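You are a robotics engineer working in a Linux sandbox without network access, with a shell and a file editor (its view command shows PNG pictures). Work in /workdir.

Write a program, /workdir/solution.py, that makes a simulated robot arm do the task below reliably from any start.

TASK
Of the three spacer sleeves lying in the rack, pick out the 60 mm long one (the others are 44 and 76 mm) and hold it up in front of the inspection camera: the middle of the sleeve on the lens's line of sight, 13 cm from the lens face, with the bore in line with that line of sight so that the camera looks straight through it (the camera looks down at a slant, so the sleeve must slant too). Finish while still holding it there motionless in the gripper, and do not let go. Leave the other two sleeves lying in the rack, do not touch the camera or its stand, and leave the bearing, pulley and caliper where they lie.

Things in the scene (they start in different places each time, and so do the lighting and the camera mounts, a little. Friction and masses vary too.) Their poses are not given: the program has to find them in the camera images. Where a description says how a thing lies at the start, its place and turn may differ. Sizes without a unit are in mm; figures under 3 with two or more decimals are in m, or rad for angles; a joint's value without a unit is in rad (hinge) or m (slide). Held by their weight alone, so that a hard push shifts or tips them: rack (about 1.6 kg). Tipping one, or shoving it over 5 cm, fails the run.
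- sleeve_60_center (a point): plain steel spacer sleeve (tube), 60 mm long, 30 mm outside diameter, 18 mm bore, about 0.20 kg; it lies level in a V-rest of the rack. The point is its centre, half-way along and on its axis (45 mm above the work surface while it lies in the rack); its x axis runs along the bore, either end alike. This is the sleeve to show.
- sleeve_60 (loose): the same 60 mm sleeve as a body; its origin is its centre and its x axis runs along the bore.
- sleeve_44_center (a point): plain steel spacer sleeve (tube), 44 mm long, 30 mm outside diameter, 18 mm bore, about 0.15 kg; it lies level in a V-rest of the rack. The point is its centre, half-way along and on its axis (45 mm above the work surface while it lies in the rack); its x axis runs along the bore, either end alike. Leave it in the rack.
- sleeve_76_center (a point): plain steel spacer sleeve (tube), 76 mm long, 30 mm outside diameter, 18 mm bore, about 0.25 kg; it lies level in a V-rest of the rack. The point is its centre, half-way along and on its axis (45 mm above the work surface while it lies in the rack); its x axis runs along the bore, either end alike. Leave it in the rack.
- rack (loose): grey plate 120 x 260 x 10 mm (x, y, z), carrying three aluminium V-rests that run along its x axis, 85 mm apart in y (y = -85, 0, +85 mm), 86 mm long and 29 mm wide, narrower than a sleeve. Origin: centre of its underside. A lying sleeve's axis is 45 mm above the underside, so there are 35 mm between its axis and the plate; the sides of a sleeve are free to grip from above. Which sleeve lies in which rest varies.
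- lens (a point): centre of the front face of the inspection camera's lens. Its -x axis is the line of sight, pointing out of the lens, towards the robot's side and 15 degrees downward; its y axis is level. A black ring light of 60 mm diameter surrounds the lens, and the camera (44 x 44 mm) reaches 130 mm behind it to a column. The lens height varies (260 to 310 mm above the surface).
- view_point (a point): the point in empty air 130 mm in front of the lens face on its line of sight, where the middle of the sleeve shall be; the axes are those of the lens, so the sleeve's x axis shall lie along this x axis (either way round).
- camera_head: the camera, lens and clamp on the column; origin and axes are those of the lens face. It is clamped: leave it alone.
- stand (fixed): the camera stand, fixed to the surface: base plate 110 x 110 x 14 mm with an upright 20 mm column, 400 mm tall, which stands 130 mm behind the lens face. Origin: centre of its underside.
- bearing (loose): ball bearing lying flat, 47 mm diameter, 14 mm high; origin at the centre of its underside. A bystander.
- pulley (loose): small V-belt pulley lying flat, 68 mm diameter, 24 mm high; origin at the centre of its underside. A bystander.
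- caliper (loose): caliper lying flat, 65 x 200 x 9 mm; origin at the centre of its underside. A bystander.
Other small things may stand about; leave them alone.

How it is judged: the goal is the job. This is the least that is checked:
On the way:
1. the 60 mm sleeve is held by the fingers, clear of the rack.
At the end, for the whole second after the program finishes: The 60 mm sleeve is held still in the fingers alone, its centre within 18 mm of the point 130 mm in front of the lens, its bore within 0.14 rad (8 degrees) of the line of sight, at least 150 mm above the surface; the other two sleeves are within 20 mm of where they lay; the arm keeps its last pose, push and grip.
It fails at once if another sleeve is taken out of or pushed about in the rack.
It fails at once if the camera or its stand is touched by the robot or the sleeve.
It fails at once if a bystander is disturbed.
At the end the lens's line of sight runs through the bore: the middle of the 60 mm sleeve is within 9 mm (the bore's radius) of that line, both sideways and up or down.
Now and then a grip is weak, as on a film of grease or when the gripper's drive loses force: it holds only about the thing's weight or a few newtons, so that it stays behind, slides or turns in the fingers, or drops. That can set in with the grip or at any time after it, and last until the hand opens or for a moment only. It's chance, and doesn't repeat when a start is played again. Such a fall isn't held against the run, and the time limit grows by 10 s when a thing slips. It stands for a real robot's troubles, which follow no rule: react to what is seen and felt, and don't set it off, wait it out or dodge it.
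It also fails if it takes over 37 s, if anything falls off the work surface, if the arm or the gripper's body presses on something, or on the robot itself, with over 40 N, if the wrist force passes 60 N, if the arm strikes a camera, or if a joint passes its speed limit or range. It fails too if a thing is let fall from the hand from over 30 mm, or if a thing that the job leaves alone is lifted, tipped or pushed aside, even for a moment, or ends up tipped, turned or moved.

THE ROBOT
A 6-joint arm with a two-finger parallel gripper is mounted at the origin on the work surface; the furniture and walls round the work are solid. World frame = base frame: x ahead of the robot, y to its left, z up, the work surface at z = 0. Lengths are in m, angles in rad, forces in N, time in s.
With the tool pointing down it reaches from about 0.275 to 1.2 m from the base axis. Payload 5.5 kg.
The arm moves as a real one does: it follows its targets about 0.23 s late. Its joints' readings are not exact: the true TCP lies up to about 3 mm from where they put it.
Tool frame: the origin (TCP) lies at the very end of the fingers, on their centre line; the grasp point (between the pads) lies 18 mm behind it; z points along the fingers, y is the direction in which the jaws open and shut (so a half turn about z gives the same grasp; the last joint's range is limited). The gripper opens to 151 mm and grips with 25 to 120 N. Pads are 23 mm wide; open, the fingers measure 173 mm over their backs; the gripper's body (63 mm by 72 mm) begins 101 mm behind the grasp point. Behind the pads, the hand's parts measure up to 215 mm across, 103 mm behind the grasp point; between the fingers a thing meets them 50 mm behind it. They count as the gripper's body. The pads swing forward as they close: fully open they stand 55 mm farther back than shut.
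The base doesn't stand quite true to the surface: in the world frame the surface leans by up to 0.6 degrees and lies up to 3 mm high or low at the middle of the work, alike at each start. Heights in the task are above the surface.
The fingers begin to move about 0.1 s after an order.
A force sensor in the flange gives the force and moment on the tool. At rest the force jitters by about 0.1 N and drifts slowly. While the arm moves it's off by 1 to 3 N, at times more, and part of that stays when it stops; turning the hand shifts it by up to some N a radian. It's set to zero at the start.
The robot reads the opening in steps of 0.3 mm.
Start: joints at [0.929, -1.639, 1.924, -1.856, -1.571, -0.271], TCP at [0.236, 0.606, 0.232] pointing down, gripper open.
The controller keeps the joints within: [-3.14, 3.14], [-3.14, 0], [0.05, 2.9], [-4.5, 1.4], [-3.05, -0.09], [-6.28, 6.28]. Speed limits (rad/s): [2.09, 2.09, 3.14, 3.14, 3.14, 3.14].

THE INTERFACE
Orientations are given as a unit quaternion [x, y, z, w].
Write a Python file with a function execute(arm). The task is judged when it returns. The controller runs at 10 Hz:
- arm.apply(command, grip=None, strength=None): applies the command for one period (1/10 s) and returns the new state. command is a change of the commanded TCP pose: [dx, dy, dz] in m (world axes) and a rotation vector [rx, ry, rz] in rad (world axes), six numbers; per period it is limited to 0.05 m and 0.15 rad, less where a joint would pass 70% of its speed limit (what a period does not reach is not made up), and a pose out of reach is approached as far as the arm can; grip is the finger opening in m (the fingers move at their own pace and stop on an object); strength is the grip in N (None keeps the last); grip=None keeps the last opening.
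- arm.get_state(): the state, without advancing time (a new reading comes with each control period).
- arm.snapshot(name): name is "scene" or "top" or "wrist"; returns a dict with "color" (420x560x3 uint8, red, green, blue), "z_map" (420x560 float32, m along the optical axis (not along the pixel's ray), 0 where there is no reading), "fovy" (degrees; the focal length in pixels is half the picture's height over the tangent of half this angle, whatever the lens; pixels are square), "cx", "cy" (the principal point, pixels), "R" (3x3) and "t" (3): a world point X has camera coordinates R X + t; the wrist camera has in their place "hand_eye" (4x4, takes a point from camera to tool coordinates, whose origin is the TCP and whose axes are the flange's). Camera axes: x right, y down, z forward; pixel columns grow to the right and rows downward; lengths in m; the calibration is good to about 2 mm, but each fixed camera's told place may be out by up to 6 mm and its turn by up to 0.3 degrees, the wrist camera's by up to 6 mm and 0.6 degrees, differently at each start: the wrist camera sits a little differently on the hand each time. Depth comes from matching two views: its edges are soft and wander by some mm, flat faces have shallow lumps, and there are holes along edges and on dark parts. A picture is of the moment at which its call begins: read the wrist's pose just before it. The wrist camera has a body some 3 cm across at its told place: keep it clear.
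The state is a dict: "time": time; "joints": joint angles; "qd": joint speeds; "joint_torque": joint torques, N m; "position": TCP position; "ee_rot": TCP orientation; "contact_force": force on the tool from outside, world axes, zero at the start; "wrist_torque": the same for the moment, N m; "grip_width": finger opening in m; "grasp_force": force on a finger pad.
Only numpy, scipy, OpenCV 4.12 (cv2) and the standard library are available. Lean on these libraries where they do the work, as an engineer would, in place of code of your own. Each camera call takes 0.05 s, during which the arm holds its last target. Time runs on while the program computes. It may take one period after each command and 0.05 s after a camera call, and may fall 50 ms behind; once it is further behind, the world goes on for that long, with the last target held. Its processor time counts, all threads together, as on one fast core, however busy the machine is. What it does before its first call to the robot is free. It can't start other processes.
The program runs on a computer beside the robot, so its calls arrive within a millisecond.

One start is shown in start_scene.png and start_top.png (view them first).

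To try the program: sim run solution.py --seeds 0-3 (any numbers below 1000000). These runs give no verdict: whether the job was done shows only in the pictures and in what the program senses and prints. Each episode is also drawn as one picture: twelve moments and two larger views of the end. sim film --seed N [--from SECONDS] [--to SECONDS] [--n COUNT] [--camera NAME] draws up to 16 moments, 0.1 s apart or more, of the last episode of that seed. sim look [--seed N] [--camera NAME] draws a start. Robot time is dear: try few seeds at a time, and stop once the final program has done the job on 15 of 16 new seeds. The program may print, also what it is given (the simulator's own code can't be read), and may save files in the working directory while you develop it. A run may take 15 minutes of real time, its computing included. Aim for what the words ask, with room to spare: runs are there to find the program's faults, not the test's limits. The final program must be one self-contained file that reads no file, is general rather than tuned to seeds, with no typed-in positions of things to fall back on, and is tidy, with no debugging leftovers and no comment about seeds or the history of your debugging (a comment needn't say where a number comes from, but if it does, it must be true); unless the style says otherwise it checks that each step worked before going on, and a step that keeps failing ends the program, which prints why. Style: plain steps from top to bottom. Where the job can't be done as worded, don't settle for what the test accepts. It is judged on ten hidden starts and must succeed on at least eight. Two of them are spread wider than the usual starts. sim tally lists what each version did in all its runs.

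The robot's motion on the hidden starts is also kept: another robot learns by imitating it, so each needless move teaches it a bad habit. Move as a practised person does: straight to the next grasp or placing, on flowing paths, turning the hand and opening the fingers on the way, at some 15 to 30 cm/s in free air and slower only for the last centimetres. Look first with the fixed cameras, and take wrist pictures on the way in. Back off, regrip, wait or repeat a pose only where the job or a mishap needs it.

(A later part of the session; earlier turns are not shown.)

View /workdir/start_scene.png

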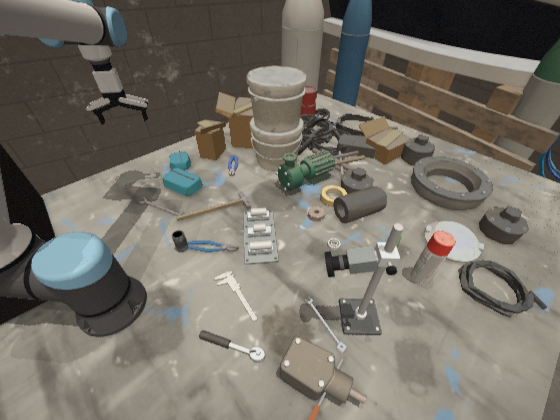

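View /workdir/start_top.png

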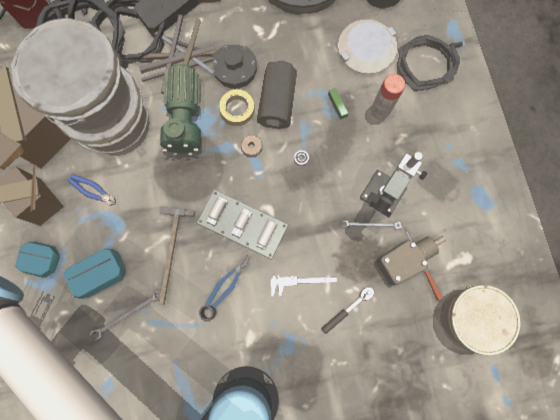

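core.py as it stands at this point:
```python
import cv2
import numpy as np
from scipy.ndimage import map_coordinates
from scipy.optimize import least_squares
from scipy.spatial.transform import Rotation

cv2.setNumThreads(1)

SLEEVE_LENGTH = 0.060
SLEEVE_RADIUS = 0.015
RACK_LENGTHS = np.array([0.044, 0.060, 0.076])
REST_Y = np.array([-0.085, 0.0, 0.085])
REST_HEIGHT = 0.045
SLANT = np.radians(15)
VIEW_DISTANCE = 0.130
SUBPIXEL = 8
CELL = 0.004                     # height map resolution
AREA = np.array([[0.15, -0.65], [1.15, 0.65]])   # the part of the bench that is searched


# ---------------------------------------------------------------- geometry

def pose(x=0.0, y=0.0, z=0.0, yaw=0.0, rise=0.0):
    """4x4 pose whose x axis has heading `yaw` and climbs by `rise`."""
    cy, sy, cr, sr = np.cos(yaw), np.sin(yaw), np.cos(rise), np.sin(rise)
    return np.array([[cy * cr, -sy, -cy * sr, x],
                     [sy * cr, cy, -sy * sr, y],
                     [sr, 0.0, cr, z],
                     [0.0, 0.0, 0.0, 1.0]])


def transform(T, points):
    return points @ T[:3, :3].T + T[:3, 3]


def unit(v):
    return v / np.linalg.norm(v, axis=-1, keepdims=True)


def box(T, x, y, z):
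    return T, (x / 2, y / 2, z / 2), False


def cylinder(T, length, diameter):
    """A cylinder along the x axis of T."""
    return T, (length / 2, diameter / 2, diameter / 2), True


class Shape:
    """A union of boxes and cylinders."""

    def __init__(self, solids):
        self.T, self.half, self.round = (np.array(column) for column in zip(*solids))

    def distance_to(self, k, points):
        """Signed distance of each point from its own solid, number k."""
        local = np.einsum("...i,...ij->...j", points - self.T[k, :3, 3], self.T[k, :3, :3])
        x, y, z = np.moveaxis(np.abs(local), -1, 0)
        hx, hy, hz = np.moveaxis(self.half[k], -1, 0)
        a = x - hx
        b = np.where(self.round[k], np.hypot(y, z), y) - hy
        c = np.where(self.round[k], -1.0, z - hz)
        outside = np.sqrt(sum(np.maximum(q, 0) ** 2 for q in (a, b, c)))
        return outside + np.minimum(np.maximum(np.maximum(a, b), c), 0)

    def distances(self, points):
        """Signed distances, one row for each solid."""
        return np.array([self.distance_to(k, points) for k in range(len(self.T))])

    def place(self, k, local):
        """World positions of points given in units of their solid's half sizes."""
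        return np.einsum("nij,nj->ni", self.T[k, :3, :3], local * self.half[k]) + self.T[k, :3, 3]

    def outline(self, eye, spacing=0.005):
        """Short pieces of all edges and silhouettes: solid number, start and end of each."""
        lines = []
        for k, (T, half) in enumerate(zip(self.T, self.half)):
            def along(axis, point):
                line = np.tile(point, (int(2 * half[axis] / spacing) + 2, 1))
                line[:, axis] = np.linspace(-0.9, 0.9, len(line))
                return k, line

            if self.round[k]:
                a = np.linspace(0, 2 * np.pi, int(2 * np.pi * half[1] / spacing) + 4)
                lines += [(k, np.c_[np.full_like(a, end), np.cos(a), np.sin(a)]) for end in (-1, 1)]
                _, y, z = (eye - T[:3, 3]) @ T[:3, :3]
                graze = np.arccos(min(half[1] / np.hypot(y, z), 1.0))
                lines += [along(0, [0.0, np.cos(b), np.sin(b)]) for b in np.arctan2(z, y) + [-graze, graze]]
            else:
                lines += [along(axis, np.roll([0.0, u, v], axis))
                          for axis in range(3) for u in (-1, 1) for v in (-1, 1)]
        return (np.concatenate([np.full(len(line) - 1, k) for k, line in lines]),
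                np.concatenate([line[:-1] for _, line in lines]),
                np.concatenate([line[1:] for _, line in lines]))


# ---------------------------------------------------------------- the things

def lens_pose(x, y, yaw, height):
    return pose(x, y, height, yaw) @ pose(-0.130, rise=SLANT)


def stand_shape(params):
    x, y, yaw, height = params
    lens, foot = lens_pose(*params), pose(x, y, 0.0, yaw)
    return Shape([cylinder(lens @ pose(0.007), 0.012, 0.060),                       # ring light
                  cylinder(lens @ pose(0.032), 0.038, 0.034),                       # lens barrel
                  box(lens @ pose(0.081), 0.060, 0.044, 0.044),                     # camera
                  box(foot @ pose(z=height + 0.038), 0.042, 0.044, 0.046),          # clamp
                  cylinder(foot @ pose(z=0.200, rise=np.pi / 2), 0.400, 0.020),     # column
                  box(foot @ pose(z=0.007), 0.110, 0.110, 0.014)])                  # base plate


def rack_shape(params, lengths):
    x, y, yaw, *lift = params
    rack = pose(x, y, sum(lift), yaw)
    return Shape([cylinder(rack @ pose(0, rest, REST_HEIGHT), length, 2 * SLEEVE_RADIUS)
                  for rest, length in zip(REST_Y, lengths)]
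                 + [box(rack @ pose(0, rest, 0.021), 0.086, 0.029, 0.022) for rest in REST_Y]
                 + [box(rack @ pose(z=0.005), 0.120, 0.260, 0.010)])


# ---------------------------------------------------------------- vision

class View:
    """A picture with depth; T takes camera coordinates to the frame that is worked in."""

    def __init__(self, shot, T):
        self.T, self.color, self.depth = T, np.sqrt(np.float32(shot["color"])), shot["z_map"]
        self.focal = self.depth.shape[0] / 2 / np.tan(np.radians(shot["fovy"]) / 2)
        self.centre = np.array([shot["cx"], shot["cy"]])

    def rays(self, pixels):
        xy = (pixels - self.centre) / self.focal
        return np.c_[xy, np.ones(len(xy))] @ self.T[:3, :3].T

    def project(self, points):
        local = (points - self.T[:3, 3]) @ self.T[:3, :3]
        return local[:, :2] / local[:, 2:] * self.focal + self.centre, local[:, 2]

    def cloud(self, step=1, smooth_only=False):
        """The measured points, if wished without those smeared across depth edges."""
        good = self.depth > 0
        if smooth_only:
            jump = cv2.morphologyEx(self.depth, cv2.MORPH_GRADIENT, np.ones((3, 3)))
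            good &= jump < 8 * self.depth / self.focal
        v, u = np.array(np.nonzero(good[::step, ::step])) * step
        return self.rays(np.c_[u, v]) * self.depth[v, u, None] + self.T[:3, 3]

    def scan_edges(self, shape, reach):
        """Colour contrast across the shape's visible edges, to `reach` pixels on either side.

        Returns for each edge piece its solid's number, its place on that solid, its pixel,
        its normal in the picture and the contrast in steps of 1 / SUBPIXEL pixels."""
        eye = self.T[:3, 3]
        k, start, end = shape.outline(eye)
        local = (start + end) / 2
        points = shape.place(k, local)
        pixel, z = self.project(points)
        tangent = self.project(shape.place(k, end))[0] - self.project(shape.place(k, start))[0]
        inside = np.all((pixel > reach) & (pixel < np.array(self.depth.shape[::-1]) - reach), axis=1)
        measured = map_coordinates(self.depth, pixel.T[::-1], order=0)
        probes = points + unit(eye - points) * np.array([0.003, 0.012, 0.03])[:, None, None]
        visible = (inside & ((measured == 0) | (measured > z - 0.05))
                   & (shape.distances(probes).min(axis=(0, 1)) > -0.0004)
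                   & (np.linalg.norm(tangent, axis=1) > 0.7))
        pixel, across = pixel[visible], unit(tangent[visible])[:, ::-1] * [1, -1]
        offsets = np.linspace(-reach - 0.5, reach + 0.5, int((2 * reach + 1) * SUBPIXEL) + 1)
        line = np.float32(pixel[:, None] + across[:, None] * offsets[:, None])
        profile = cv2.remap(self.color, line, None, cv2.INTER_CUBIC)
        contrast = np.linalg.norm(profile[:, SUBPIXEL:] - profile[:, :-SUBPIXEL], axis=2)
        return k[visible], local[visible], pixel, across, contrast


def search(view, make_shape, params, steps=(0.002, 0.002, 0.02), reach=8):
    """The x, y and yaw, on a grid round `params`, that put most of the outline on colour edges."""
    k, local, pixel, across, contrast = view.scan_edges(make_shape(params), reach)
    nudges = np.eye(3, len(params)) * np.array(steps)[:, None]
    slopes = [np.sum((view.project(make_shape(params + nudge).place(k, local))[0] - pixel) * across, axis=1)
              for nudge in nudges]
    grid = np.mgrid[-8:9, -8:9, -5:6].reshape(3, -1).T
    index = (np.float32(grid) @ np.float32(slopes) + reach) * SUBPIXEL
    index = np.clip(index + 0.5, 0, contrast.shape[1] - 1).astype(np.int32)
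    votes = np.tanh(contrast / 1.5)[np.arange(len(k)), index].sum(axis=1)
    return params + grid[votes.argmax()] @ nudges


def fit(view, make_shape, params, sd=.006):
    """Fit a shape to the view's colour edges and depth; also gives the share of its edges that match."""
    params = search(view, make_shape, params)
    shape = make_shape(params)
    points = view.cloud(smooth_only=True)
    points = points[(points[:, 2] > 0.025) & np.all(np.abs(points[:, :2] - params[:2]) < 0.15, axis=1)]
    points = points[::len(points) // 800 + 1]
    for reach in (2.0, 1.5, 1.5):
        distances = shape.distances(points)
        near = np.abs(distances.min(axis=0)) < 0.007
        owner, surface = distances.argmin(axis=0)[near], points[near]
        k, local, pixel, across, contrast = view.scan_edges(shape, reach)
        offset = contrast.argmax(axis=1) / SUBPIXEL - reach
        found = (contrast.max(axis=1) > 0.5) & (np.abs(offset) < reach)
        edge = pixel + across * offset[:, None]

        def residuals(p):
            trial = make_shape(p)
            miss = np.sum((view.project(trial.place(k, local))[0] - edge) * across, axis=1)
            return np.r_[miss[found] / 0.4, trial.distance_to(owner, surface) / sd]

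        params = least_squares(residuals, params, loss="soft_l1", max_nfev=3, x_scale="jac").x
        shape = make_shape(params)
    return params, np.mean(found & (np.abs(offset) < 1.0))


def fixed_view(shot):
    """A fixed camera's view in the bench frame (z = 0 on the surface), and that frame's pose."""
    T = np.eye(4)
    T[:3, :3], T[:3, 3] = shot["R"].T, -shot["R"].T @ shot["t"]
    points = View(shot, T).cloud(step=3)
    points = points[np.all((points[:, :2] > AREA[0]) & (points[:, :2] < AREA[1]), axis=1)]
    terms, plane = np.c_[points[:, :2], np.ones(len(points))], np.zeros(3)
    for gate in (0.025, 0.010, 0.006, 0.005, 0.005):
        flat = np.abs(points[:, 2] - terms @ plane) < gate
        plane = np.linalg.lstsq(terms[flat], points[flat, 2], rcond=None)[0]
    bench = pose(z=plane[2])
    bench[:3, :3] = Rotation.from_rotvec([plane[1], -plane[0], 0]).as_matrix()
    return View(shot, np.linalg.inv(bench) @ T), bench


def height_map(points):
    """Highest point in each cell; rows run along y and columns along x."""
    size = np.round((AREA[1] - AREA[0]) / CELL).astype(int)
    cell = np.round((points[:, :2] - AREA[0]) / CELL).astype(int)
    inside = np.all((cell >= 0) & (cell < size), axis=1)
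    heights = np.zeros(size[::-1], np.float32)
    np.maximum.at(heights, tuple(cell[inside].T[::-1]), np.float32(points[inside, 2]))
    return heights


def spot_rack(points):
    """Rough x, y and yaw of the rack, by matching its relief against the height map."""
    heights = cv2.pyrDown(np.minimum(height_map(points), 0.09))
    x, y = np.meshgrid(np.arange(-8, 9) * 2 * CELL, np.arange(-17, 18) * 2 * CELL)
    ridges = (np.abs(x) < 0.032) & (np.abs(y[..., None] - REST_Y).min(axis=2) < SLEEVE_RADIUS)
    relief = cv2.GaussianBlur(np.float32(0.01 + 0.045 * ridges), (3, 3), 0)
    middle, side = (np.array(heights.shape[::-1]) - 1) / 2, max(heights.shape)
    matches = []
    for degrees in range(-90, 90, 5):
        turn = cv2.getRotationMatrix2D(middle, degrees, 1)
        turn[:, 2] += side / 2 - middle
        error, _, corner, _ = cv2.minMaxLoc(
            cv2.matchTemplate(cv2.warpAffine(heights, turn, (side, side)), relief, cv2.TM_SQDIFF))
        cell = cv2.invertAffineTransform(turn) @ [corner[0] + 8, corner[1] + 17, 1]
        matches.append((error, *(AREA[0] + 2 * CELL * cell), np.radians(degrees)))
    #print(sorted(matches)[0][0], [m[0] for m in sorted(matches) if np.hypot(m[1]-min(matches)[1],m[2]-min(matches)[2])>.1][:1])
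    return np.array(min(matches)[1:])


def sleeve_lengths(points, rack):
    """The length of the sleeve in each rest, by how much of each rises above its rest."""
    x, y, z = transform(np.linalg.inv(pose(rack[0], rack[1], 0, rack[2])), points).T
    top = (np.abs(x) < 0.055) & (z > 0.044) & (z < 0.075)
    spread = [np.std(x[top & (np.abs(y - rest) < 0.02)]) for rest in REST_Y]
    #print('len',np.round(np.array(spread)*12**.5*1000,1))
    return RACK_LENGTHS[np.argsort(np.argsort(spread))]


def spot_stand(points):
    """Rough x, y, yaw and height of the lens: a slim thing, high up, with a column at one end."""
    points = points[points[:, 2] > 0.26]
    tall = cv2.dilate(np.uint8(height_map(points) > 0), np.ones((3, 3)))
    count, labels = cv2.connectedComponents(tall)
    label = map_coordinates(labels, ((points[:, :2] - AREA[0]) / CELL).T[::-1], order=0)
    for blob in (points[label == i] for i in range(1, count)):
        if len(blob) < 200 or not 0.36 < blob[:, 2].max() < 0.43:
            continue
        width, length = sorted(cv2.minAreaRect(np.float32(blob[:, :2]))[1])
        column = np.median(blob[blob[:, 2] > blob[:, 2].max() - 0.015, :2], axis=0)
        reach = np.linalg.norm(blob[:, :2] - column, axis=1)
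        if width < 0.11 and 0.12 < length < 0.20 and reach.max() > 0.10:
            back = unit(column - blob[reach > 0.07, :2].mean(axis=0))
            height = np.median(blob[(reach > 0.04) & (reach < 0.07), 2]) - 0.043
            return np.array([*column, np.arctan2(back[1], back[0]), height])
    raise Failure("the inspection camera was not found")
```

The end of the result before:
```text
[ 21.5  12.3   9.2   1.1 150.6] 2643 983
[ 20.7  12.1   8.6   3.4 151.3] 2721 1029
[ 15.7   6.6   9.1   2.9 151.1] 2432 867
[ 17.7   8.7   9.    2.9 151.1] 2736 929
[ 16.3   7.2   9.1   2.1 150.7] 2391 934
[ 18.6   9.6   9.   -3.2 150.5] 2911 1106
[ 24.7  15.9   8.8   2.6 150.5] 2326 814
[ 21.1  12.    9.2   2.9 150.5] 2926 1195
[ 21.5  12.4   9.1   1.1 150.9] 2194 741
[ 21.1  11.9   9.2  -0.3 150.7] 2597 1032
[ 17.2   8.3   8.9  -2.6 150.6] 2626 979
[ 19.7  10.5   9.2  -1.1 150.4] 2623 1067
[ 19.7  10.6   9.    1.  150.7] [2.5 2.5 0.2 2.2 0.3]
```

```bash
cd /workdir; cat > solution.py <<'E'
"""Pick the 60 mm sleeve out of the rack and hold it on the inspection camera's line of sight.

The fixed cameras tell where the lens is relative to the rack. The wrist camera tells where the
rack is relative to the arm and how the sleeve sits in the fingers. The rack thus ties the two
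together, and most of each camera's mounting error drops out.

Frames: the bench frame has z = 0 on the work surface; a sleeve's frame has x along the bore.
"""
import cv2
import numpy as np
from scipy.interpolate import BPoly
from scipy.ndimage import map_coordinates
from scipy.optimize import least_squares
from scipy.spatial.transform import Rotation

cv2.setNumThreads(1)

# The things
SLEEVE_LENGTH = 0.060
SLEEVE_RADIUS = 0.015
RACK_LENGTHS = np.array([0.044, 0.060, 0.076])
REST_Y = np.array([-0.085, 0.0, 0.085])
REST_HEIGHT = 0.045
SLANT = np.radians(15)
LENS_TO_COLUMN = 0.130
VIEW_DISTANCE = 0.130

# Vision
AREA = np.array([[0.10, -0.70], [1.20, 0.70]])   # corners of the searched part of the bench
CELL = 0.004                                     # cell size of height maps
SUBPIXEL = 8                                     # samples per pixel across an edge

# The hand
PAD_WIDTH = 0.023
FINGER_THICKNESS = 0.011
GRASP_DEPTH = 0.018
OPENING = 0.064
STRENGTH = 80.0
HAND_BALLS = np.array([[0, 0, -0.018, 0.035], [0.098, 0, -0.224, 0.030]]      # x, y, z, radius
                      + [[0, y, z, 0.035] for y in (-0.035, 0.035) for z in (-0.07, -0.12)]
                      + [[0, 0, z, 0.055] for z in (-0.17, -0.23, -0.29, -0.35)])

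# Motion
PERIOD = 0.1
SPEED = 0.28
SPEED_UP = 0.6
SLOW_DOWN = 0.3
TURN_RATE = 1.1
BUMP_FORCE = 20.0
ATTEMPTS = 4


class Failure(Exception):
    """The job cannot go on."""


class Mishap(Exception):
    """This attempt went wrong, but another may succeed."""


# ---------------------------------------------------------------- geometry

def pose(x=0.0, y=0.0, z=0.0, yaw=0.0, rise=0.0):
    """4x4 pose whose x axis has heading `yaw` and climbs by `rise`."""
    cy, sy, cr, sr = np.cos(yaw), np.sin(yaw), np.cos(rise), np.sin(rise)
    return np.array([[cy * cr, -sy, -cy * sr, x],
                     [sy * cr, cy, -sy * sr, y],
                     [sr, 0.0, cr, z],
                     [0.0, 0.0, 0.0, 1.0]])


def difference(a, b):
    """The shift and rotation vector, in world axes, that take pose a to pose b."""
    return np.r_[b[:3, 3] - a[:3, 3], Rotation.from_matrix(b[:3, :3] @ a[:3, :3].T).as_rotvec()]


def moved(T, change):
    """Pose T after a shift and a rotation vector in world axes."""
    result = np.eye(4)
    result[:3, :3] = Rotation.from_rotvec(change[3:]).as_matrix() @ T[:3, :3]
    result[:3, 3] = T[:3, 3] + change[:3]
    return result


def close_to(a, b, distance, angle):
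    change = difference(a, b)
    return np.linalg.norm(change[:3]) < distance and np.linalg.norm(change[3:]) < angle


def transform(T, points):
    return points @ T[:3, :3].T + T[:3, 3]


def unit(v):
    return v / np.linalg.norm(v, axis=-1, keepdims=True)


def ease(u):
    u = np.clip(u, 0, 1)
    return u * u * (3 - 2 * u)


def held_pose(depth=GRASP_DEPTH):
    """In the tool frame, a sleeve that lies squarely `depth` behind the fingertips."""
    return pose(z=-depth) @ np.diag([1.0, -1.0, -1.0, 1.0])


def box(T, x, y, z):
    return T, (x / 2, y / 2, z / 2), False


def cylinder(T, length, diameter):
    """A cylinder along the x axis of T."""
    return T, (length / 2, diameter / 2, diameter / 2), True


class Shape:
    """A union of boxes and cylinders."""

    def __init__(self, solids):
        self.T, self.half, self.round = (np.array(column) for column in zip(*solids))

    def distance_to(self, k, points):
        """Signed distances of the points from solid number k (one number, or one for each point)."""
        local = np.einsum("...i,...ij->...j", points - self.T[k, :3, 3], self.T[k, :3, :3])
        x, y, z = np.moveaxis(np.abs(local), -1, 0)
        hx, hy, hz = np.moveaxis(self.half[k], -1, 0)
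        a = x - hx
        b = np.where(self.round[k], np.hypot(y, z), y) - hy
        c = np.where(self.round[k], -1.0, z - hz)
        outside = np.sqrt(sum(np.maximum(q, 0) ** 2 for q in (a, b, c)))
        return outside + np.minimum(np.maximum(np.maximum(a, b), c), 0)

    def distances(self, points):
        """Signed distances, one row for each solid."""
        return np.array([self.distance_to(k, points) for k in range(len(self.T))])

    def place(self, k, local):
        """Positions of points that are given in units of their solid's half sizes."""
        return np.einsum("nij,nj->ni", self.T[k, :3, :3], local * self.half[k]) + self.T[k, :3, 3]

    def outline(self, eye, spacing=0.005):
        """Short pieces of all edges and silhouettes: solid number, start and end of each."""
        def along(k, axis, point):
            line = np.tile(point, (int(2 * self.half[k, axis] / spacing) + 2, 1))
            line[:, axis] = np.linspace(-0.9, 0.9, len(line))
            return k, line

        lines = []
        for k, (T, radius) in enumerate(zip(self.T, self.half[:, 1])):
            if self.round[k]:
                a = np.linspace(0, 2 * np.pi, int(2 * np.pi * radius / spacing) + 4)
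                lines += [(k, np.c_[np.full_like(a, end), np.cos(a), np.sin(a)]) for end in (-1, 1)]
                _, y, z = (eye - T[:3, 3]) @ T[:3, :3]
                graze = np.arccos(min(radius / np.hypot(y, z), 1.0))
                lines += [along(k, 0, [0.0, np.cos(b), np.sin(b)])
                          for b in np.arctan2(z, y) + [-graze, graze]]
            else:
                lines += [along(k, axis, np.roll([0.0, u, v], axis))
                          for axis in range(3) for u in (-1, 1) for v in (-1, 1)]
        return (np.concatenate([np.full(len(line) - 1, k) for k, line in lines]),
                np.concatenate([line[:-1] for _, line in lines]),
                np.concatenate([line[1:] for _, line in lines]))


def lens_pose(stand):
    """A stand is given by its column's x and y, its yaw and the height of the lens."""
    x, y, yaw, height = stand
    return pose(x, y, height, yaw) @ pose(-LENS_TO_COLUMN, rise=SLANT)


def stand_shape(stand):
    x, y, yaw, height = stand
    lens, foot = lens_pose(stand), pose(x, y, 0.0, yaw)
    return Shape([cylinder(lens @ pose(0.007), 0.012, 0.060),                       # ring light
                  cylinder(lens @ pose(0.032), 0.038, 0.034),                       # lens barrel
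                  box(lens @ pose(0.081), 0.060, 0.044, 0.044),                     # camera
                  box(foot @ pose(z=height + 0.038), 0.042, 0.044, 0.046),          # clamp
                  cylinder(foot @ pose(z=0.200, rise=np.pi / 2), 0.400, 0.020),     # column
                  box(foot @ pose(z=0.007), 0.110, 0.110, 0.014)])                  # base plate


def rack_pose(rack):
    """A rack is given by x, y, yaw and, where the view's heights are in doubt, also z."""
    return pose(rack[0], rack[1], rack[3] if len(rack) > 3 else 0.0, rack[2])


def rack_shape(rack, lengths):
    T = rack_pose(rack)
    return Shape([cylinder(T @ pose(0, y, REST_HEIGHT), length, 2 * SLEEVE_RADIUS)
                  for y, length in zip(REST_Y, lengths)]
                 + [box(T @ pose(0, y, 0.021), 0.086, 0.029, 0.022) for y in REST_Y]
                 + [box(T @ pose(z=0.005), 0.120, 0.260, 0.010)])


# ---------------------------------------------------------------- vision

class View:
    """A picture with depth; T takes camera coordinates to the frame that is worked in."""

    def __init__(self, shot, T):
        self.T, self.color, self.depth = T, shot["color"], shot["z_map"]
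        self.focal = self.depth.shape[0] / 2 / np.tan(np.radians(shot["fovy"]) / 2)
        self.centre = np.array([shot["cx"], shot["cy"]])

    def project(self, points):
        local = (points - self.T[:3, 3]) @ self.T[:3, :3]
        return local[:, :2] / local[:, 2:] * self.focal + self.centre, local[:, 2]

    def cloud(self, step=1, smooth_only=False):
        """The measured points, if wished without those that are smeared across depth edges."""
        good = self.depth > 0
        if smooth_only:
            jump = cv2.morphologyEx(self.depth, cv2.MORPH_GRADIENT, np.ones((3, 3)))
            good &= jump < 8 * self.depth / self.focal
        v, u = (index * step for index in np.nonzero(good[::step, ::step]))
        z = self.depth[v, u]
        local = np.array([(u - self.centre[0]) * z / self.focal, (v - self.centre[1]) * z / self.focal, z])
        return (self.T[:3, :3] @ local + self.T[:3, 3:]).T

    def scan_edges(self, shape, reach):
        """Colour contrast across the shape's visible edges, to `reach` pixels on either side.

        Returns for each piece of edge its solid's number, its place on that solid, its pixel,
        its normal in the picture and the contrast along that normal."""
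        eye = self.T[:3, 3]
        k, start, end = shape.outline(eye)
        local = (start + end) / 2
        points = shape.place(k, local)
        pixel, z = self.project(points)
        tangent = self.project(shape.place(k, end))[0] - self.project(shape.place(k, start))[0]
        inside = np.all((pixel > reach) & (pixel < np.array(self.depth.shape[::-1]) - reach), axis=1)
        measured = map_coordinates(self.depth, pixel.T[::-1], order=0)
        towards_eye = points + unit(eye - points) * np.array([0.003, 0.012, 0.03])[:, None, None]
        visible = (inside & ((measured == 0) | (measured > z - 0.05))
                   & (shape.distances(towards_eye).min(axis=(0, 1)) > -0.0004)
                   & (np.linalg.norm(tangent, axis=1) > 0.7))
        if visible.sum() < 50:
            raise Failure("the rack or the camera stand is out of sight")
        pixel, across = pixel[visible], unit(tangent[visible])[:, ::-1] * [1, -1]
        offsets = np.linspace(-reach - 0.5, reach + 0.5, int((2 * reach + 1) * SUBPIXEL) + 1)
        line = np.float32(pixel[:, None] + across[:, None] * offsets[:, None])
        profile = cv2.remap(np.sqrt(np.float32(self.color)), line, None, cv2.INTER_CUBIC)
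        contrast = np.linalg.norm(profile[:, SUBPIXEL:] - profile[:, :-SUBPIXEL], axis=2)
        return k[visible], local[visible], pixel, across, contrast


def camera_pose(shot):
    T = np.eye(4)
    T[:3, :3], T[:3, 3] = shot["R"].T, -shot["R"].T @ shot["t"]
    return T


def fit_bench(view):
    """The pose of the bench frame, from the plane on which most of the view's points lie."""
    points = view.cloud(step=3)
    points = points[np.all((points[:, :2] > AREA[0]) & (points[:, :2] < AREA[1]), axis=1)]
    terms, plane = np.c_[points[:, :2], np.ones(len(points))], np.zeros(3)
    for gate in (0.025, 0.010, 0.006, 0.005, 0.005):
        flat = np.abs(points[:, 2] - terms @ plane) < gate
        plane = np.linalg.lstsq(terms[flat], points[flat, 2], rcond=None)[0]
    return moved(np.eye(4), np.array([0, 0, plane[2], plane[1], -plane[0], 0]))


def search_shape(view, make_shape, params, reach):
    """The x, y and yaw, on a grid round `params`, that put most of the outline on colour edges."""
    k, local, pixel, across, contrast = view.scan_edges(make_shape(params), reach)
    nudges = np.eye(3, len(params)) * [[0.002], [0.002], [0.02]]
    slopes = [np.sum((view.project(make_shape(params + nudge).place(k, local))[0] - pixel) * across, axis=1)
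              for nudge in nudges]
    grid = np.mgrid[-8:9, -8:9, -5:6].reshape(3, -1).T
    index = (np.float32(grid) @ np.float32(slopes) + reach) * SUBPIXEL
    index = np.clip(index + 0.5, 0, contrast.shape[1] - 1).astype(np.int32)
    votes = np.tanh(contrast / 1.5)[np.arange(len(k)), index].sum(axis=1)
    return params + grid[votes.argmax()] @ nudges


def fit_shape(view, points, make_shape, params):
    """Fit a shape to colour edges and depth points; None if too little of its outline matches."""
    points = points[(points[:, 2] > 0.025) & np.all(np.abs(points[:, :2] - params[:2]) < 0.15, axis=1)]
    points = points[::len(points) // 800 + 1]
    for reach in (2.0, 1.5, 1.5):
        shape = make_shape(params)
        distances = shape.distances(points)
        near = np.abs(distances.min(axis=0)) < 0.007
        owner, surface = distances.argmin(axis=0)[near], points[near]
        k, local, pixel, across, contrast = view.scan_edges(shape, reach)
        offset = contrast.argmax(axis=1) / SUBPIXEL - reach
        found = (contrast.max(axis=1) > 0.5) & (np.abs(offset) < reach)
        edge = pixel + across * offset[:, None]

        def residuals(trial):
            shape = make_shape(trial)
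            miss = np.sum((view.project(shape.place(k, local))[0] - edge) * across, axis=1)
            return np.r_[miss[found] / 0.4, shape.distance_to(owner, surface) / 0.006]

        params = least_squares(residuals, params, loss="soft_l1", max_nfev=3, x_scale="jac").x
    return params if np.mean(found & (np.abs(offset) < 1.0)) > 0.35 else None


def height_map(points):
    """The highest point in each cell; rows go with y and columns with x."""
    size = np.round((AREA[1] - AREA[0]) / CELL).astype(int)
    column, row = np.round((points[:, :2] - AREA[0]) / CELL).astype(int).T
    inside = (column >= 0) & (column < size[0]) & (row >= 0) & (row < size[1])
    heights = np.zeros(size[0] * size[1], np.float32)
    np.maximum.at(heights, (row * size[0] + column)[inside], np.float32(points[inside, 2]))
    return heights.reshape(size[::-1])


def look_up(grid, points):
    """The values of a map at the points' x and y."""
    return map_coordinates(grid, ((points[:, :2] - AREA[0]) / CELL).T[::-1], order=0)


def clusters(points):
    """The points in groups that hang together as seen from above."""
    count, labels = cv2.connectedComponents(cv2.dilate(np.uint8(height_map(points) > 0), np.ones((3, 3))))
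    label = look_up(labels, points)
    return [points[label == i] for i in range(1, count)]


def spot_rack(points):
    """The rack, roughly, by matching its relief against the height map."""
    heights = cv2.pyrDown(np.minimum(height_map(points), 0.09))
    x, y = np.meshgrid(np.arange(-8, 9) * 2 * CELL, np.arange(-17, 18) * 2 * CELL)
    ridges = (np.abs(x) < 0.032) & (np.abs(y[..., None] - REST_Y).min(axis=2) < SLEEVE_RADIUS)
    relief = cv2.GaussianBlur(np.float32(0.01 + 0.045 * ridges), (3, 3), 0)
    middle, side = (np.array(heights.shape[::-1]) - 1) / 2, max(heights.shape)
    matches = []
    for degrees in range(-90, 90, 5):
        turn = cv2.getRotationMatrix2D(middle, degrees, 1)
        turn[:, 2] += side / 2 - middle
        error, _, corner, _ = cv2.minMaxLoc(
            cv2.matchTemplate(cv2.warpAffine(heights, turn, (side, side)), relief, cv2.TM_SQDIFF))
        cell = cv2.invertAffineTransform(turn) @ [corner[0] + 8, corner[1] + 17, 1]
        matches.append((error, *(AREA[0] + 2 * CELL * cell), np.radians(degrees)))
    return np.array(min(matches)[1:])


def sleeve_lengths(clouds, rack):
    """The length of the sleeve in each rest, by ranking how far each spreads along its rest."""
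    spread = np.zeros(len(REST_Y))
    for points in clouds:
        tops = points[(points[:, 2] > 0.044) & (points[:, 2] < 0.075)]
        x, y, _ = transform(np.linalg.inv(rack_pose(rack)), tops).T
        lanes = [x[(np.abs(x) < 0.055) & (np.abs(y - rest) < 0.025)] for rest in REST_Y]
        if min(map(len, lanes)) >= 20:
            spread += [np.std(lane) for lane in lanes]
    if not spread.any():
        raise Failure("no rack with three sleeves was found")
    return RACK_LENGTHS[np.argsort(np.argsort(spread))]


def spot_stand(points):
    """The stand, roughly: a slim thing, high up, with the column's top at one end."""
    for blob in clusters(points[points[:, 2] > 0.25]):
        if len(blob) < 200 or not 0.36 < blob[:, 2].max() < 0.43:
            continue
        width, length = sorted(cv2.minAreaRect(np.float32(blob[:, :2]))[1])
        column = np.median(blob[blob[:, 2] > blob[:, 2].max() - 0.015, :2], axis=0)
        reach = np.linalg.norm(blob[:, :2] - column, axis=1)
        if width < 0.12 and 0.11 < length < 0.22 and reach.max() > 0.10:
            back = column - blob[reach > 0.07, :2].mean(axis=0)
            camera_top = np.median(blob[(reach > 0.04) & (reach < 0.07), 2])
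            return np.array([*column, np.arctan2(back[1], back[0]), camera_top - 0.043])
    raise Failure("the inspection camera was not found")


def measure_sleeve(points, guess):
    """The pose of a 60 mm sleeve whose top side is among the points near `guess`, else None."""
    points = transform(np.linalg.inv(guess), points)
    points = points[np.all(np.abs(points) < [0.06, 0.03, 0.04], axis=1)]
    core = points[(np.abs(points[:, 0]) < 0.015) & (np.abs(points[:, 1]) < 0.018)]
    if len(core) < 30:
        return None
    crest = np.median(core[core[:, 2] >= np.percentile(core[:, 2], 80)], axis=0)

    def local(p):
        T = pose(0, *p)
        return (points - T[:3, 3]) @ T[:3, :3]

    def off_surface(p):
        return np.linalg.norm(local(p)[:, 1:], axis=1) - SLEEVE_RADIUS

    params = np.array([crest[1], crest[2] - SLEEVE_RADIUS, 0.0, 0.0])
    for gate in (0.007, 0.003, 0.0015):
        top = (np.abs(off_surface(params)) < gate) & (local(params)[:, 2] > 0.005)
        if top.sum() < 80:
            return None
        params = least_squares(lambda p: off_surface(p)[top], params, loss="cauchy",
                               f_scale=0.001, x_scale="jac", max_nfev=6).x
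    x, _, z = local(params).T
    ends = np.percentile(x[(np.abs(off_surface(params)) < 0.002) & (z > 0.009)], [1, 99])
    if abs(ends[1] - ends[0] + 0.002 - SLEEVE_LENGTH) > 0.0075:
        return None
    return guess @ pose(0, *params) @ pose(ends.mean())


class Scene:
    """What the fixed cameras tell: the bench, the rack with its sleeves and the camera stand."""

    def __init__(self, arm):
        shots = {name: arm.snapshot(name) for name in ("top", "scene")}
        benches = [fit_bench(View(shot, camera_pose(shot))) for shot in shots.values()]
        self.bench = moved(benches[0], difference(*benches) / 2)
        self.cameras = {name: np.linalg.inv(bench) @ camera_pose(shots[name])
                        for name, bench in zip(shots, benches)}
        views = [View(shots[name], T) for name, T in self.cameras.items()]
        self.clouds = [view.cloud() for view in views]

        rack = spot_rack(self.clouds[0])
        self.lengths = sleeve_lengths(self.clouds, rack)
        self.rack = self.refine(views, self.rack_shape, rack, "rack")
        self.stand = self.refine(views, stand_shape, spot_stand(self.clouds[0]), "camera stand")
        self.shift = None

    def rack_shape(self, rack):
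        return rack_shape(rack, self.lengths)

    def refine(self, views, make_shape, rough, name):
        fits = [fit_shape(view, points, make_shape, search_shape(view, make_shape, rough, reach=8))
                for view, points in zip(views, self.clouds)]
        fits = [fit for fit in fits if fit is not None]
        if not fits:
            raise Failure(f"the {name} does not match its outline in either fixed camera")
        return np.mean(fits, axis=0)

    def rests(self):
        """Where sleeves lie in the rack, in the world, with the 60 mm one's likeliest place first."""
        order = np.argsort(np.abs(self.lengths - SLEEVE_LENGTH))
        return [self.bench @ rack_pose(self.rack) @ pose(0, y, REST_HEIGHT) for y in REST_Y[order]]

    def register(self, shot, camera, sleeve):
        """Learn how far off the fixed cameras are from a wrist picture of the sleeve in the rack."""
        to_bench = np.linalg.inv(self.bench)
        view, sleeve = View(shot, to_bench @ camera), to_bench @ sleeve
        lateral = (np.linalg.inv(rack_pose(self.rack)) @ sleeve)[1, 3]
        rest = np.abs(REST_Y - lateral).argmin()
        swap = [rest, np.abs(self.lengths - SLEEVE_LENGTH).argmin()]
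        self.lengths[swap] = self.lengths[swap[::-1]]
        x, y, z = (sleeve @ pose(0, -REST_Y[rest], -REST_HEIGHT))[:3, 3]
        rough = np.array([x, y, np.arctan2(sleeve[1, 0], sleeve[0, 0]), z])
        rack = fit_shape(view, view.cloud(step=2, smooth_only=True), self.rack_shape,
                         search_shape(view, self.rack_shape, rough, reach=16))
        x, y, _, z = rough if rack is None else rack
        self.shift = pose(x - self.rack[0], y - self.rack[1], z)
        self.bench = self.bench @ self.shift

    def view_pose(self):
        """Where the sleeve shall be, in the world."""
        return self.bench @ lens_pose(self.stand) @ pose(-VIEW_DISTANCE)

    def clearance(self, path):
        """How near the hand comes to the camera and its stand on a path."""
        to_bench = np.linalg.inv(self.bench)
        centres = np.array([transform(to_bench @ T, HAND_BALLS[:, :3]) for T in path])
        return (stand_shape(self.stand).distances(centres) - HAND_BALLS[:, 3]).min()

    def strays(self, arm):
        """World poses of sleeve-sized things that lie where the bench was clear at the start."""
        before = cv2.dilate(height_map(np.vstack(self.clouds)), np.ones((2, 2)))
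        points = np.vstack([View(arm.snapshot(name), T).cloud() for name, T in self.cameras.items()])
        points = points[(points[:, 2] > 0.018) & (points[:, 2] < 0.10)]
        found = []
        for blob in sorted(clusters(points[points[:, 2] > look_up(before, points) + 0.010]),
                           key=len, reverse=True):
            if len(blob) < 40:
                break
            spread, axes = np.linalg.eigh(np.cov(blob[:, :2].T))
            if 0.010 < np.sqrt(spread[1]) < 0.028:
                height = max(np.percentile(blob[:, 2], 90) - SLEEVE_RADIUS, SLEEVE_RADIUS)
                found.append(self.bench @ pose(*blob[:, :2].mean(axis=0), height,
                                               np.arctan2(axes[1, 1], axes[0, 1])))
        return found


# ---------------------------------------------------------------- the robot

class Robot:
    """The arm, its commanded pose and its wrist camera."""

    def __init__(self, arm):
        self.arm, self.state = arm, arm.get_state()
        self.target = self.tool()
        self.hand_eye = self.calibrate(arm.snapshot("wrist"))

    def tool(self):
        T = np.eye(4)
        T[:3, :3], T[:3, 3] = Rotation.from_quat(self.state["ee_rot"]).as_matrix(), self.state["position"]
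        return T

    def calibrate(self, shot):
        """The wrist camera's mount, corrected so that the open pads are seen where they must be."""
        x, y, z = View(shot, shot["hand_eye"]).cloud().T
        pads = ((np.abs(z + 0.078) < 0.010) & (np.abs(x) < 0.025)
                & (np.abs(np.abs(y) - self.state["grip_width"] / 2) < 0.02))
        if min(np.sum(pads & (y < 0)), np.sum(pads & (y > 0))) < 200:
            raise Failure("the wrist camera does not see the open fingers")
        side = np.percentile(x[pads], 85)
        faces = y[pads & (x < side - 0.004) & (x > side - 0.016)]
        middle = (np.median(faces[faces < 0]) + np.median(faces[faces > 0])) / 2
        return pose(PAD_WIDTH / 2 - side, -middle) @ shot["hand_eye"]

    def step(self, T, grip=None):
        self.state = self.arm.apply(difference(self.target, T), grip=grip, strength=STRENGTH)
        self.target = T

    def follow(self, path, grip=None, check=None):
        for T in path:
            self.step(T, grip)
            if check:
                check()

    def settle(self, tolerance, check=None):
        """Let the arm catch up with its target, and make up any part of it that was not taken."""
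        goal = self.target
        for periods in range(1, 31):
            if close_to(self.tool(), goal, tolerance, 0.01):
                return
            if periods % 10 == 0:
                self.target = self.tool()
            self.follow([goal], check=check)
        raise Failure("the arm cannot reach its target")

    def bump_guard(self):
        """A check that stops the arm if the force on the hand changes much from what it is now."""
        free = self.state["contact_force"]

        def check():
            if np.linalg.norm(self.state["contact_force"] - free) > BUMP_FORCE:
                self.step(moved(self.tool(), np.array([0, 0, 0.004, 0, 0, 0])))
                raise Mishap("the hand bumped into something")
        return check

    def look(self):
        """A wrist picture and the world pose from which it was taken."""
        self.state = self.arm.get_state()
        return self.arm.snapshot("wrist"), self.tool() @ self.hand_eye

    def set_grip(self, width):
        """Order a new opening and wait until the fingers have stopped."""
        for periods in range(15):
            before = self.state["grip_width"]
            self.step(self.target, width)
            if periods > 1 and abs(self.state["grip_width"] - before) < 0.0005:
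                return

    def holds_something(self):
        return self.state["grip_width"] > 0.012 and self.state["grasp_force"] > 0.1

    def check_grip(self):
        if abs(self.state["grip_width"] - 2 * SLEEVE_RADIUS) > 0.004:
            raise Mishap("the sleeve is not between the pads")
        if self.state["grasp_force"] < STRENGTH / 4:
            raise Mishap("the grip has lost its force")

    def sleeve_in_hand(self):
        """The sleeve's pose in the tool frame, or None if it is not seen between the pads."""
        points = View(self.arm.snapshot("wrist"), self.hand_eye).cloud(step=2, smooth_only=True)
        points = points[(np.abs(points[:, 1]) < 0.012) & (np.abs(points[:, 2] + GRASP_DEPTH) < 0.045)]
        for rise in (0.0, 0.5, -0.5, 1.0, -1.0):
            sleeve = measure_sleeve(points, held_pose() @ pose(rise=rise))
            if sleeve is not None:
                return sleeve
        return None


def sweep(start, goal, lift, drop, bend=np.zeros(3)):
    """Poses, a period apart, of one flowing move that may leave straight up and arrive straight down."""
    change, up = difference(start, goal), np.array([0.0, 0.0, 1.0])
    lead = min(0.045, np.linalg.norm(change[:2]))
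    first, last = lift * lead * up, change[:3] + drop * lead * up
    level = max(first[2], last[2]) + lift * drop * lead
    leave = first + lift * 0.7 * (level - first[2]) * up + (1 - lift) * 0.5 * (last - first) * [1, 1, 0]
    arrive = last + drop * 0.9 * (level - last[2]) * up + (1 - drop) * 0.5 * (first - last) * [1, 1, 0]
    u = np.linspace(0, 1, 100)
    arc = BPoly(np.array([first, leave + bend, arrive + bend, last])[:, None], [0, 1])(u)
    line = np.vstack([np.linspace(np.zeros(3), first, 20), arc, np.linspace(last, change[:3], 20)])
    turned = np.r_[np.zeros(20), ease(u / (0.75 if drop else 1.0)), np.ones(20)]

    ds = np.linalg.norm(np.diff(line, axis=0), axis=1) + 1e-9
    s = np.cumsum(ds) - ds / 2
    speed = np.minimum(SPEED, np.sqrt(2 * np.minimum(SPEED_UP * s, SLOW_DOWN * (ds.sum() - s))))
    dt = np.maximum(ds / speed, np.diff(turned) * np.linalg.norm(change[3:]) / TURN_RATE)
    time = np.r_[0, np.cumsum(dt)]
    ticks = np.linspace(0, time[-1], int(time[-1] / PERIOD) + 2)[1:]
    changes = np.c_[line, np.outer(turned, change[3:])]
    return [moved(start, row) for row in np.array([np.interp(ticks, time, c) for c in changes.T]).T]


def plan(scene, start, goal, lift=False, drop=False):
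    """A sweep that keeps clear of the inspection camera, bent away from it if need be."""
    away = unit(-scene.view_pose()[:3, 0] * [1, 1, 0])
    wanted = min(0.04, 0.8 * scene.clearance([start, goal]))
    for bend in np.arange(0, 0.21, 0.04):
        path = sweep(start, goal, lift, drop, bend * away)
        if scene.clearance(path) > max(wanted, 0.005):
            return path
    raise Failure("there is no way that keeps clear of the inspection camera")


def steer(path, goal):
    """The path, eased over so as to end at a slightly different goal."""
    change = difference(path[-1], goal)
    return [moved(T, change * ease((i + 1) / (0.6 * len(path)))) for i, T in enumerate(path)]


def split(path, where):
    """The path before and from its first pose that meets the condition."""
    first = next((i for i, T in enumerate(path) if where(T)), len(path) - 1)
    return path[:first], path[first:]


# ---------------------------------------------------------------- the steps

def facing_camera(scene, sleeve):
    """The sleeve's pose taken that way round which turns the hand least on its way to the lens."""
    ways = [sleeve, sleeve @ pose(yaw=np.pi)]
    ways.sort(key=lambda T: -T[:3, 0] @ scene.view_pose()[:3, 0])
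    return next((T for T in ways if scene.clearance([T @ np.linalg.inv(held_pose())]) > 0.015), ways[0])


def choose_grasp(scene, sleeve, points):
    """The sleeve's place in the hand and the opening with which the fingers pass all else by."""
    height = (np.linalg.inv(scene.bench) @ sleeve)[2, 3]
    depth = np.clip(height - 0.006, 0.009, GRASP_DEPTH)
    x, y, z = transform(np.linalg.inv(sleeve), points).T
    in_the_way = (z > 0.001 - depth) & (z < 0.03) & (np.abs(y) > SLEEVE_RADIUS + 0.004)
    for along in (0.0, 0.010, -0.010, 0.018, -0.018):
        for opening in (OPENING, 0.050, 0.040):
            hit = (in_the_way & (np.abs(x + along) < PAD_WIDTH / 2 + 0.002)
                   & (np.abs(y) < opening / 2 + FINGER_THICKNESS + 0.002))
            if hit.sum() < 8:
                return held_pose(depth) @ pose(along), opening
    raise Failure("there is no room for the fingers beside the sleeve")


def pick(robot, scene, places):
    """Grasp the sleeve, which lies at one of the places; returns its pose in the tool frame."""
    goal = facing_camera(scene, places[0]) @ np.linalg.inv(held_pose())
    way_in, descent = split(plan(scene, robot.target, goal, drop=True),
                            lambda T: close_to(T, goal, 0.13, 0.3))
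    robot.follow(way_in, grip=OPENING)

    shot, camera = robot.look()
    points = View(shot, camera).cloud(step=2, smooth_only=True)
    seen = (measure_sleeve(points, place) for place in places)
    sleeve = next((T for T in seen if T is not None), None)
    if sleeve is None:
        raise Mishap("the 60 mm sleeve is not where it was expected")
    sleeve = facing_camera(scene, sleeve)
    held, opening = choose_grasp(scene, sleeve, points)
    grasp = sleeve @ np.linalg.inv(held)
    if way_in and close_to(goal, grasp, 0.025, 0.3):
        descent = steer(descent, grasp)
    else:
        descent = plan(scene, robot.target, grasp, drop=True)
    guard = robot.bump_guard()
    robot.follow(descent, grip=opening, check=guard)
    robot.settle(0.003, check=guard)

    robot.step(robot.target, grip=0.0)
    if scene.shift is None:
        scene.register(shot, camera, sleeve)
    robot.set_grip(0.0)
    robot.check_grip()
    return held


def present(robot, scene, held):
    """Carry the sleeve to the line of sight and make sure that it sits still there."""
    view, start = scene.view_pose(), robot.target
    lift, carry = split(plan(scene, start, view @ np.linalg.inv(held), lift=True),
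                        lambda T: T[2, 3] > start[2, 3] + 0.10)
    robot.follow(lift, check=robot.check_grip)
    seen = robot.sleeve_in_hand()
    if seen is None or not close_to(seen, held, 0.006, 0.10):
        raise Mishap("the sleeve slipped as it was lifted")
    robot.follow(steer(carry, view @ np.linalg.inv(seen)), check=robot.check_grip)

    for _ in range(2):
        robot.settle(0.0007, check=robot.check_grip)
        held, seen = seen, robot.sleeve_in_hand()
        if seen is None or not close_to(seen, held_pose(), 0.022, 0.5):
            break
        if close_to(seen, held, 0.002, 0.035):
            return
        robot.follow(plan(scene, robot.target, view @ np.linalg.inv(seen)), check=robot.check_grip)
    raise Mishap("the sleeve slips in the fingers")


def put_back(robot, scene):
    """Lay a badly held sleeve back in its rest; stops short if it is lost on the way."""
    held = robot.sleeve_in_hand()
    if held is None or not close_to(held, held_pose(), 0.04, 0.7):
        held = held_pose(0.0)
    goal = facing_camera(scene, scene.rests()[0]) @ pose(z=0.002) @ np.linalg.inv(held)
    guard = robot.bump_guard()

    def check():
        guard()
        if not robot.holds_something():
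            raise Mishap("the sleeve has dropped")

    try:
        robot.follow(plan(scene, robot.target, goal, lift=robot.target[2, 3] < 0.07, drop=True), check=check)
        robot.settle(0.002, check=check)
    except Mishap as mishap:
        print(f"While putting it back: {mishap}.")


def find_again(robot, scene):
    """Where the sleeve has come to rest after a mishap."""
    shot, camera = robot.look()
    if measure_sleeve(View(shot, camera).cloud(step=2, smooth_only=True), scene.rests()[0]) is not None:
        return scene.rests()[:1]
    if robot.target[2, 3] < 0.15:
        above = moved(robot.target, np.array([0, 0, 0.15 - robot.target[2, 3], 0, 0, 0]))
        robot.follow(plan(scene, robot.target, above))
    earlier = []
    for _ in range(12):
        strays = scene.strays(robot.arm)
        if strays and earlier and np.linalg.norm(strays[0][:3, 3] - earlier[0][:3, 3]) < 0.004:
            return strays
        if not strays and not earlier and _ > 1:
            return scene.rests()
        earlier = strays
        robot.follow([robot.target] * 2)
    raise Failure("the sleeve does not come to rest")


def execute(arm):
    try:
        robot = Robot(arm)
        scene = Scene(arm)
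        places = scene.rests()
        for _ in range(ATTEMPTS):
            try:
                held = pick(robot, scene, places)
                present(robot, scene, held)
                print("The 60 mm sleeve is held on the line of sight.")
                return
            except Mishap as mishap:
                print(f"Mishap: {mishap}.")
            if robot.holds_something():
                put_back(robot, scene)
            robot.set_grip(OPENING)
            places = find_again(robot, scene)
        raise Failure(f"{ATTEMPTS} attempts went wrong")
    except Failure as failure:
        print(f"Stopped: {failure}.")
E
cat > mkdev.py <<'E'
import sys
s=open('solution.py').read()
s+='''

# ---- dev harness
import pickle, os, time
_execute=execute
np.set_printoptions(precision=1,suppress=True,linewidth=160)
MODE=%r
class Rec:
    def __init__(s,a): s.a=a;s.log=[];s.shots=[];s.hook=None
    def get_state(s): return s.a.get_state()
    def apply(s,c,grip=None,strength=None):
        if s.hook: grip,strength=s.hook(s,grip,strength)
        st=s.a.apply(c,grip=grip,strength=strength);s.log.append((st,np.array(c),grip));return st
    def snapshot(s,n):
        st=s.a.get_state();x=s.a.snapshot(n);s.shots.append((n,st,x));return x
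G={}
def spy(cls,name,f):
    o=getattr(cls,name)
    def w(*a,**k):
        r=o(*a,**k);f(a,r);return r
    setattr(cls,name,w)
def show(T): return np.r_[T[:3,3]*1e3,np.degrees([np.arctan2(T[1,0],T[0,0]),np.arcsin(T[2,0])])]
spy(Robot,'__init__',lambda a,r:G.update(robot=a[0]))
spy(Scene,'__init__',lambda a,r:(G.update(scene=a[0]),print('t',round(G['arm'].get_state()['time'],2),'rack',a[0].rack*[1e3,1e3,57.3],a[0].lengths*1e3,'view',show(a[0].view_pose()))))
spy(Scene,'register',lambda a,r:print('shift',a[0].shift[:3,3]*1e3))
spy(Scene,'strays',lambda a,r:print('strays',[show(T) for T in r]))
spy(Robot,'sleeve_in_hand',lambda a,r:print('t',round(a[0].state['time'],2),'in hand',None if r is None else show(r),round(a[0].state['grasp_force'],1),round(a[0].state['grip_width']*1e3,1)))
def execute(arm):
    a=G['arm']=Rec(arm)
    if MODE.startswith('drop'):
        z=float(MODE[4:]);n=[0]
        def hook(s,g,f):
            st=s.log[-1][0] if s.log else None
            if st and n[0]==0 and st['grasp_force']>20 and st['position'][2]>z: n[0]=1;return .04,f
            if 0<n[0]<4: n[0]+=1;return (0.0 if n[0]==4 and g is None else g),f
            return g,f
        a.hook=hook
    extra={}
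    try:
        _execute(a);print('end t',round(arm.get_state()['time'],2))
        r,sc=G['robot'],G['scene'];extra=dict(bench=sc.bench,stand=sc.stand,he=r.hand_eye,end=r.tool(),n=len(a.shots),nl=len(a.log))
        if MODE=='truth' and r.holds_something():
            T0=r.target;d=T0[:3,0]*[1,1,0]
            for c in([0,0,.15],d*.17+[0,0,.19]):
                r.follow(sweep(r.target,moved(T0,np.r_[c,0,0,0]),False,False))
            r.settle(.0005);r.look()
    finally:
        k='%%d_%%d'%%tuple(np.abs(G['scene'].rack[:2])*1e3) if 'scene' in G else str(os.getpid())
        print('file',k);pickle.dump((a.shots,a.log,extra),open('/workdir/data/run_%%s_%%s.pkl'%%(MODE,k),'wb'))
'''%sys.argv[1]
open('dev.py','w').write(s)
E
cat > t7.py <<'E'
from solution import *
import pickle,glob,time
np.set_printoptions(precision=1,suppress=True,linewidth=160)
class A:
    def __init__(s,d):s.d=d
    def snapshot(s,n):return s.d[n]
    def get_state(s):return s.d['state']
for f in sorted(glob.glob('data/cap*')):
    a=A(pickle.load(open(f,'rb')));t=time.process_time();r=Robot(a);s=Scene(a);t=time.process_time()-t
    g=facing_camera(s,s.rests()[0])@np.linalg.inv(held_pose());p=plan(s,r.target,g,drop=True);q=plan(s,g,s.view_pose()@np.linalg.inv(held_pose()),lift=True)
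    print(round(t,2),s.rack*[1e3,1e3,57.3],s.stand*[1e3,1e3,57.3,1e3],len(p),len(q),round(s.clearance(p),3),round(s.clearance(q),3))
for P in(p,q):
  for a,b in zip(P,P[1:]):d=difference(a,b);print(b[:3,3]*1e3,round(np.linalg.norm(d[:3])*1e3),round(np.linalg.norm(d[3:]),2))
E
OMP_NUM_THREADS=1 python3 t7.py
```

```text
0.88 [468.3  59.8  19.9] [ 627.  -290.7  -34.9  306.7] 32 20 0.206 0.096
0.56 [527.7 -38.8  13.5] [ 638.4 -288.4  -28.1  299. ] 36 19 0.108 0.074
0.5 [524.7  98.8   0.1] [ 607.6 -455.1  -29.7  287.8] 34 24 0.32 0.096
0.54 [542.3   3.4 -26. ] [ 644.6 -264.7  -34.1  264.7] 36 15 0.034 0.034
0.57 [637.3 -19.8   0.6] [ 743.1 -267.9  -27.1  285.9] 34 20 0.192 0.096
0.56 [485.1 -21.5  14.9] [ 708.3 -240.6  -28.7  283.4] 32 19 0.202 0.096
0.46 [502.6  68.4  -5.5] [ 637.1 -302.1  -21.9  272.8] 34 19 0.157 0.093
0.48 [535.7 -54.8   8.3] [ 607.8 -387.5  -19.9  265.1] 33 23 0.283 0.093
0.45 [523.2  47.1   0.5] [ 645.7 -370.3  -18.6  307.1] 30 27 0.376 0.096
0.51 [492.2 -29.3   0.4] [ 714.3 -235.3  -31.2  290.5] 35 16 0.087 0.087
0.48 [514.7 -23.6 -18.4] [ 594.3 -385.9  -15.1  275.2] 33 25 0.318 0.085
0.49 [447.6 137.9  36.1] [ 712.7 -281.3  -13.7  266.9] 26 26 0.407 0.096
[242.2 589.4 232. ] 12 0.0
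[248.8 573.3 231.9] 17 0.01
[257.5 551.7 231.5] 23 0.01
[267.9 526.1 230.9] 28 0.03
[278.3 500.4 229.9] 28 0.03
[288.8 474.7 228.4] 28 0.04
[299.2 449.  226.4] 28 0.05
[309.6 423.4 223.7] 28 0.05
[319.9 397.8 220.3] 28 0.05
[330.2 372.4 215.9] 28 0.06
[340.5 347.2 210.3] 28 0.06
[350.6 322.3 203.2] 28 0.06
[360.5 297.9 194.2] 28 0.05
[370.  274.5 182.7] 28 0.04
[378.8 252.6 168.1] 28 0.03
[386.6 233.5 149.6] 28 0.01
[392.4 219.3 128.3] 26 0.0
[395.7 211.  106.9] 23 0.0
[397.2 207.3  87. ] 20 0.0
[397.5 206.5  69.6] 17 0.0
[397.5 206.5  55.2] 14 0.0
[397.5 206.5  43.7] 11 0.0
[397.5 206.5  35.2] 8 0.0
[397.5 206.5  29.7] 6 0.0
[397.5 206.5  26.8] 3 0.0
[397.5 206.5  41.3] 10 0.0
[397.5 206.5  56.9] 16 0.0
[397.6 206.3  78.1] 21 0.0
[398.8 198.9 103.1] 26 0.03
[401.5 183.  124.7] 27 0.06
[404.9 162.4 141.8] 27 0.08
[408.8 139.4 155.4] 27 0.08
[412.9 115.1 166.5] 27 0.08
[417.1  89.9 175.7] 27 0.08
[421.4  64.4 183.3] 27 0.07
[425.7  38.4 189.8] 27 0.07
[430.1  12.3 195.3] 27 0.06
[434.5 -14.  199.9] 27 0.06
[438.9 -40.4 203.8] 27 0.05
[443.4 -66.9 207. ] 27 0.05
[447.8 -93.5 209.6] 27 0.04
[ 452.  -118.7  211.6] 26 0.03
[ 455.8 -141.2  212.9] 23 0.02
[ 459.1 -160.9  213.8] 20 0.02
[ 462.  -177.9  214.4] 17 0.01
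[ 464.4 -192.1  214.7] 14 0.01
[ 466.3 -203.6  214.9] 12 0.0
[ 467.7 -212.2  215. ] 9 0.0
[ 468.7 -217.8  215. ] 6 0.0
[ 469.4 -222.1  215. ] 4 0.0
```

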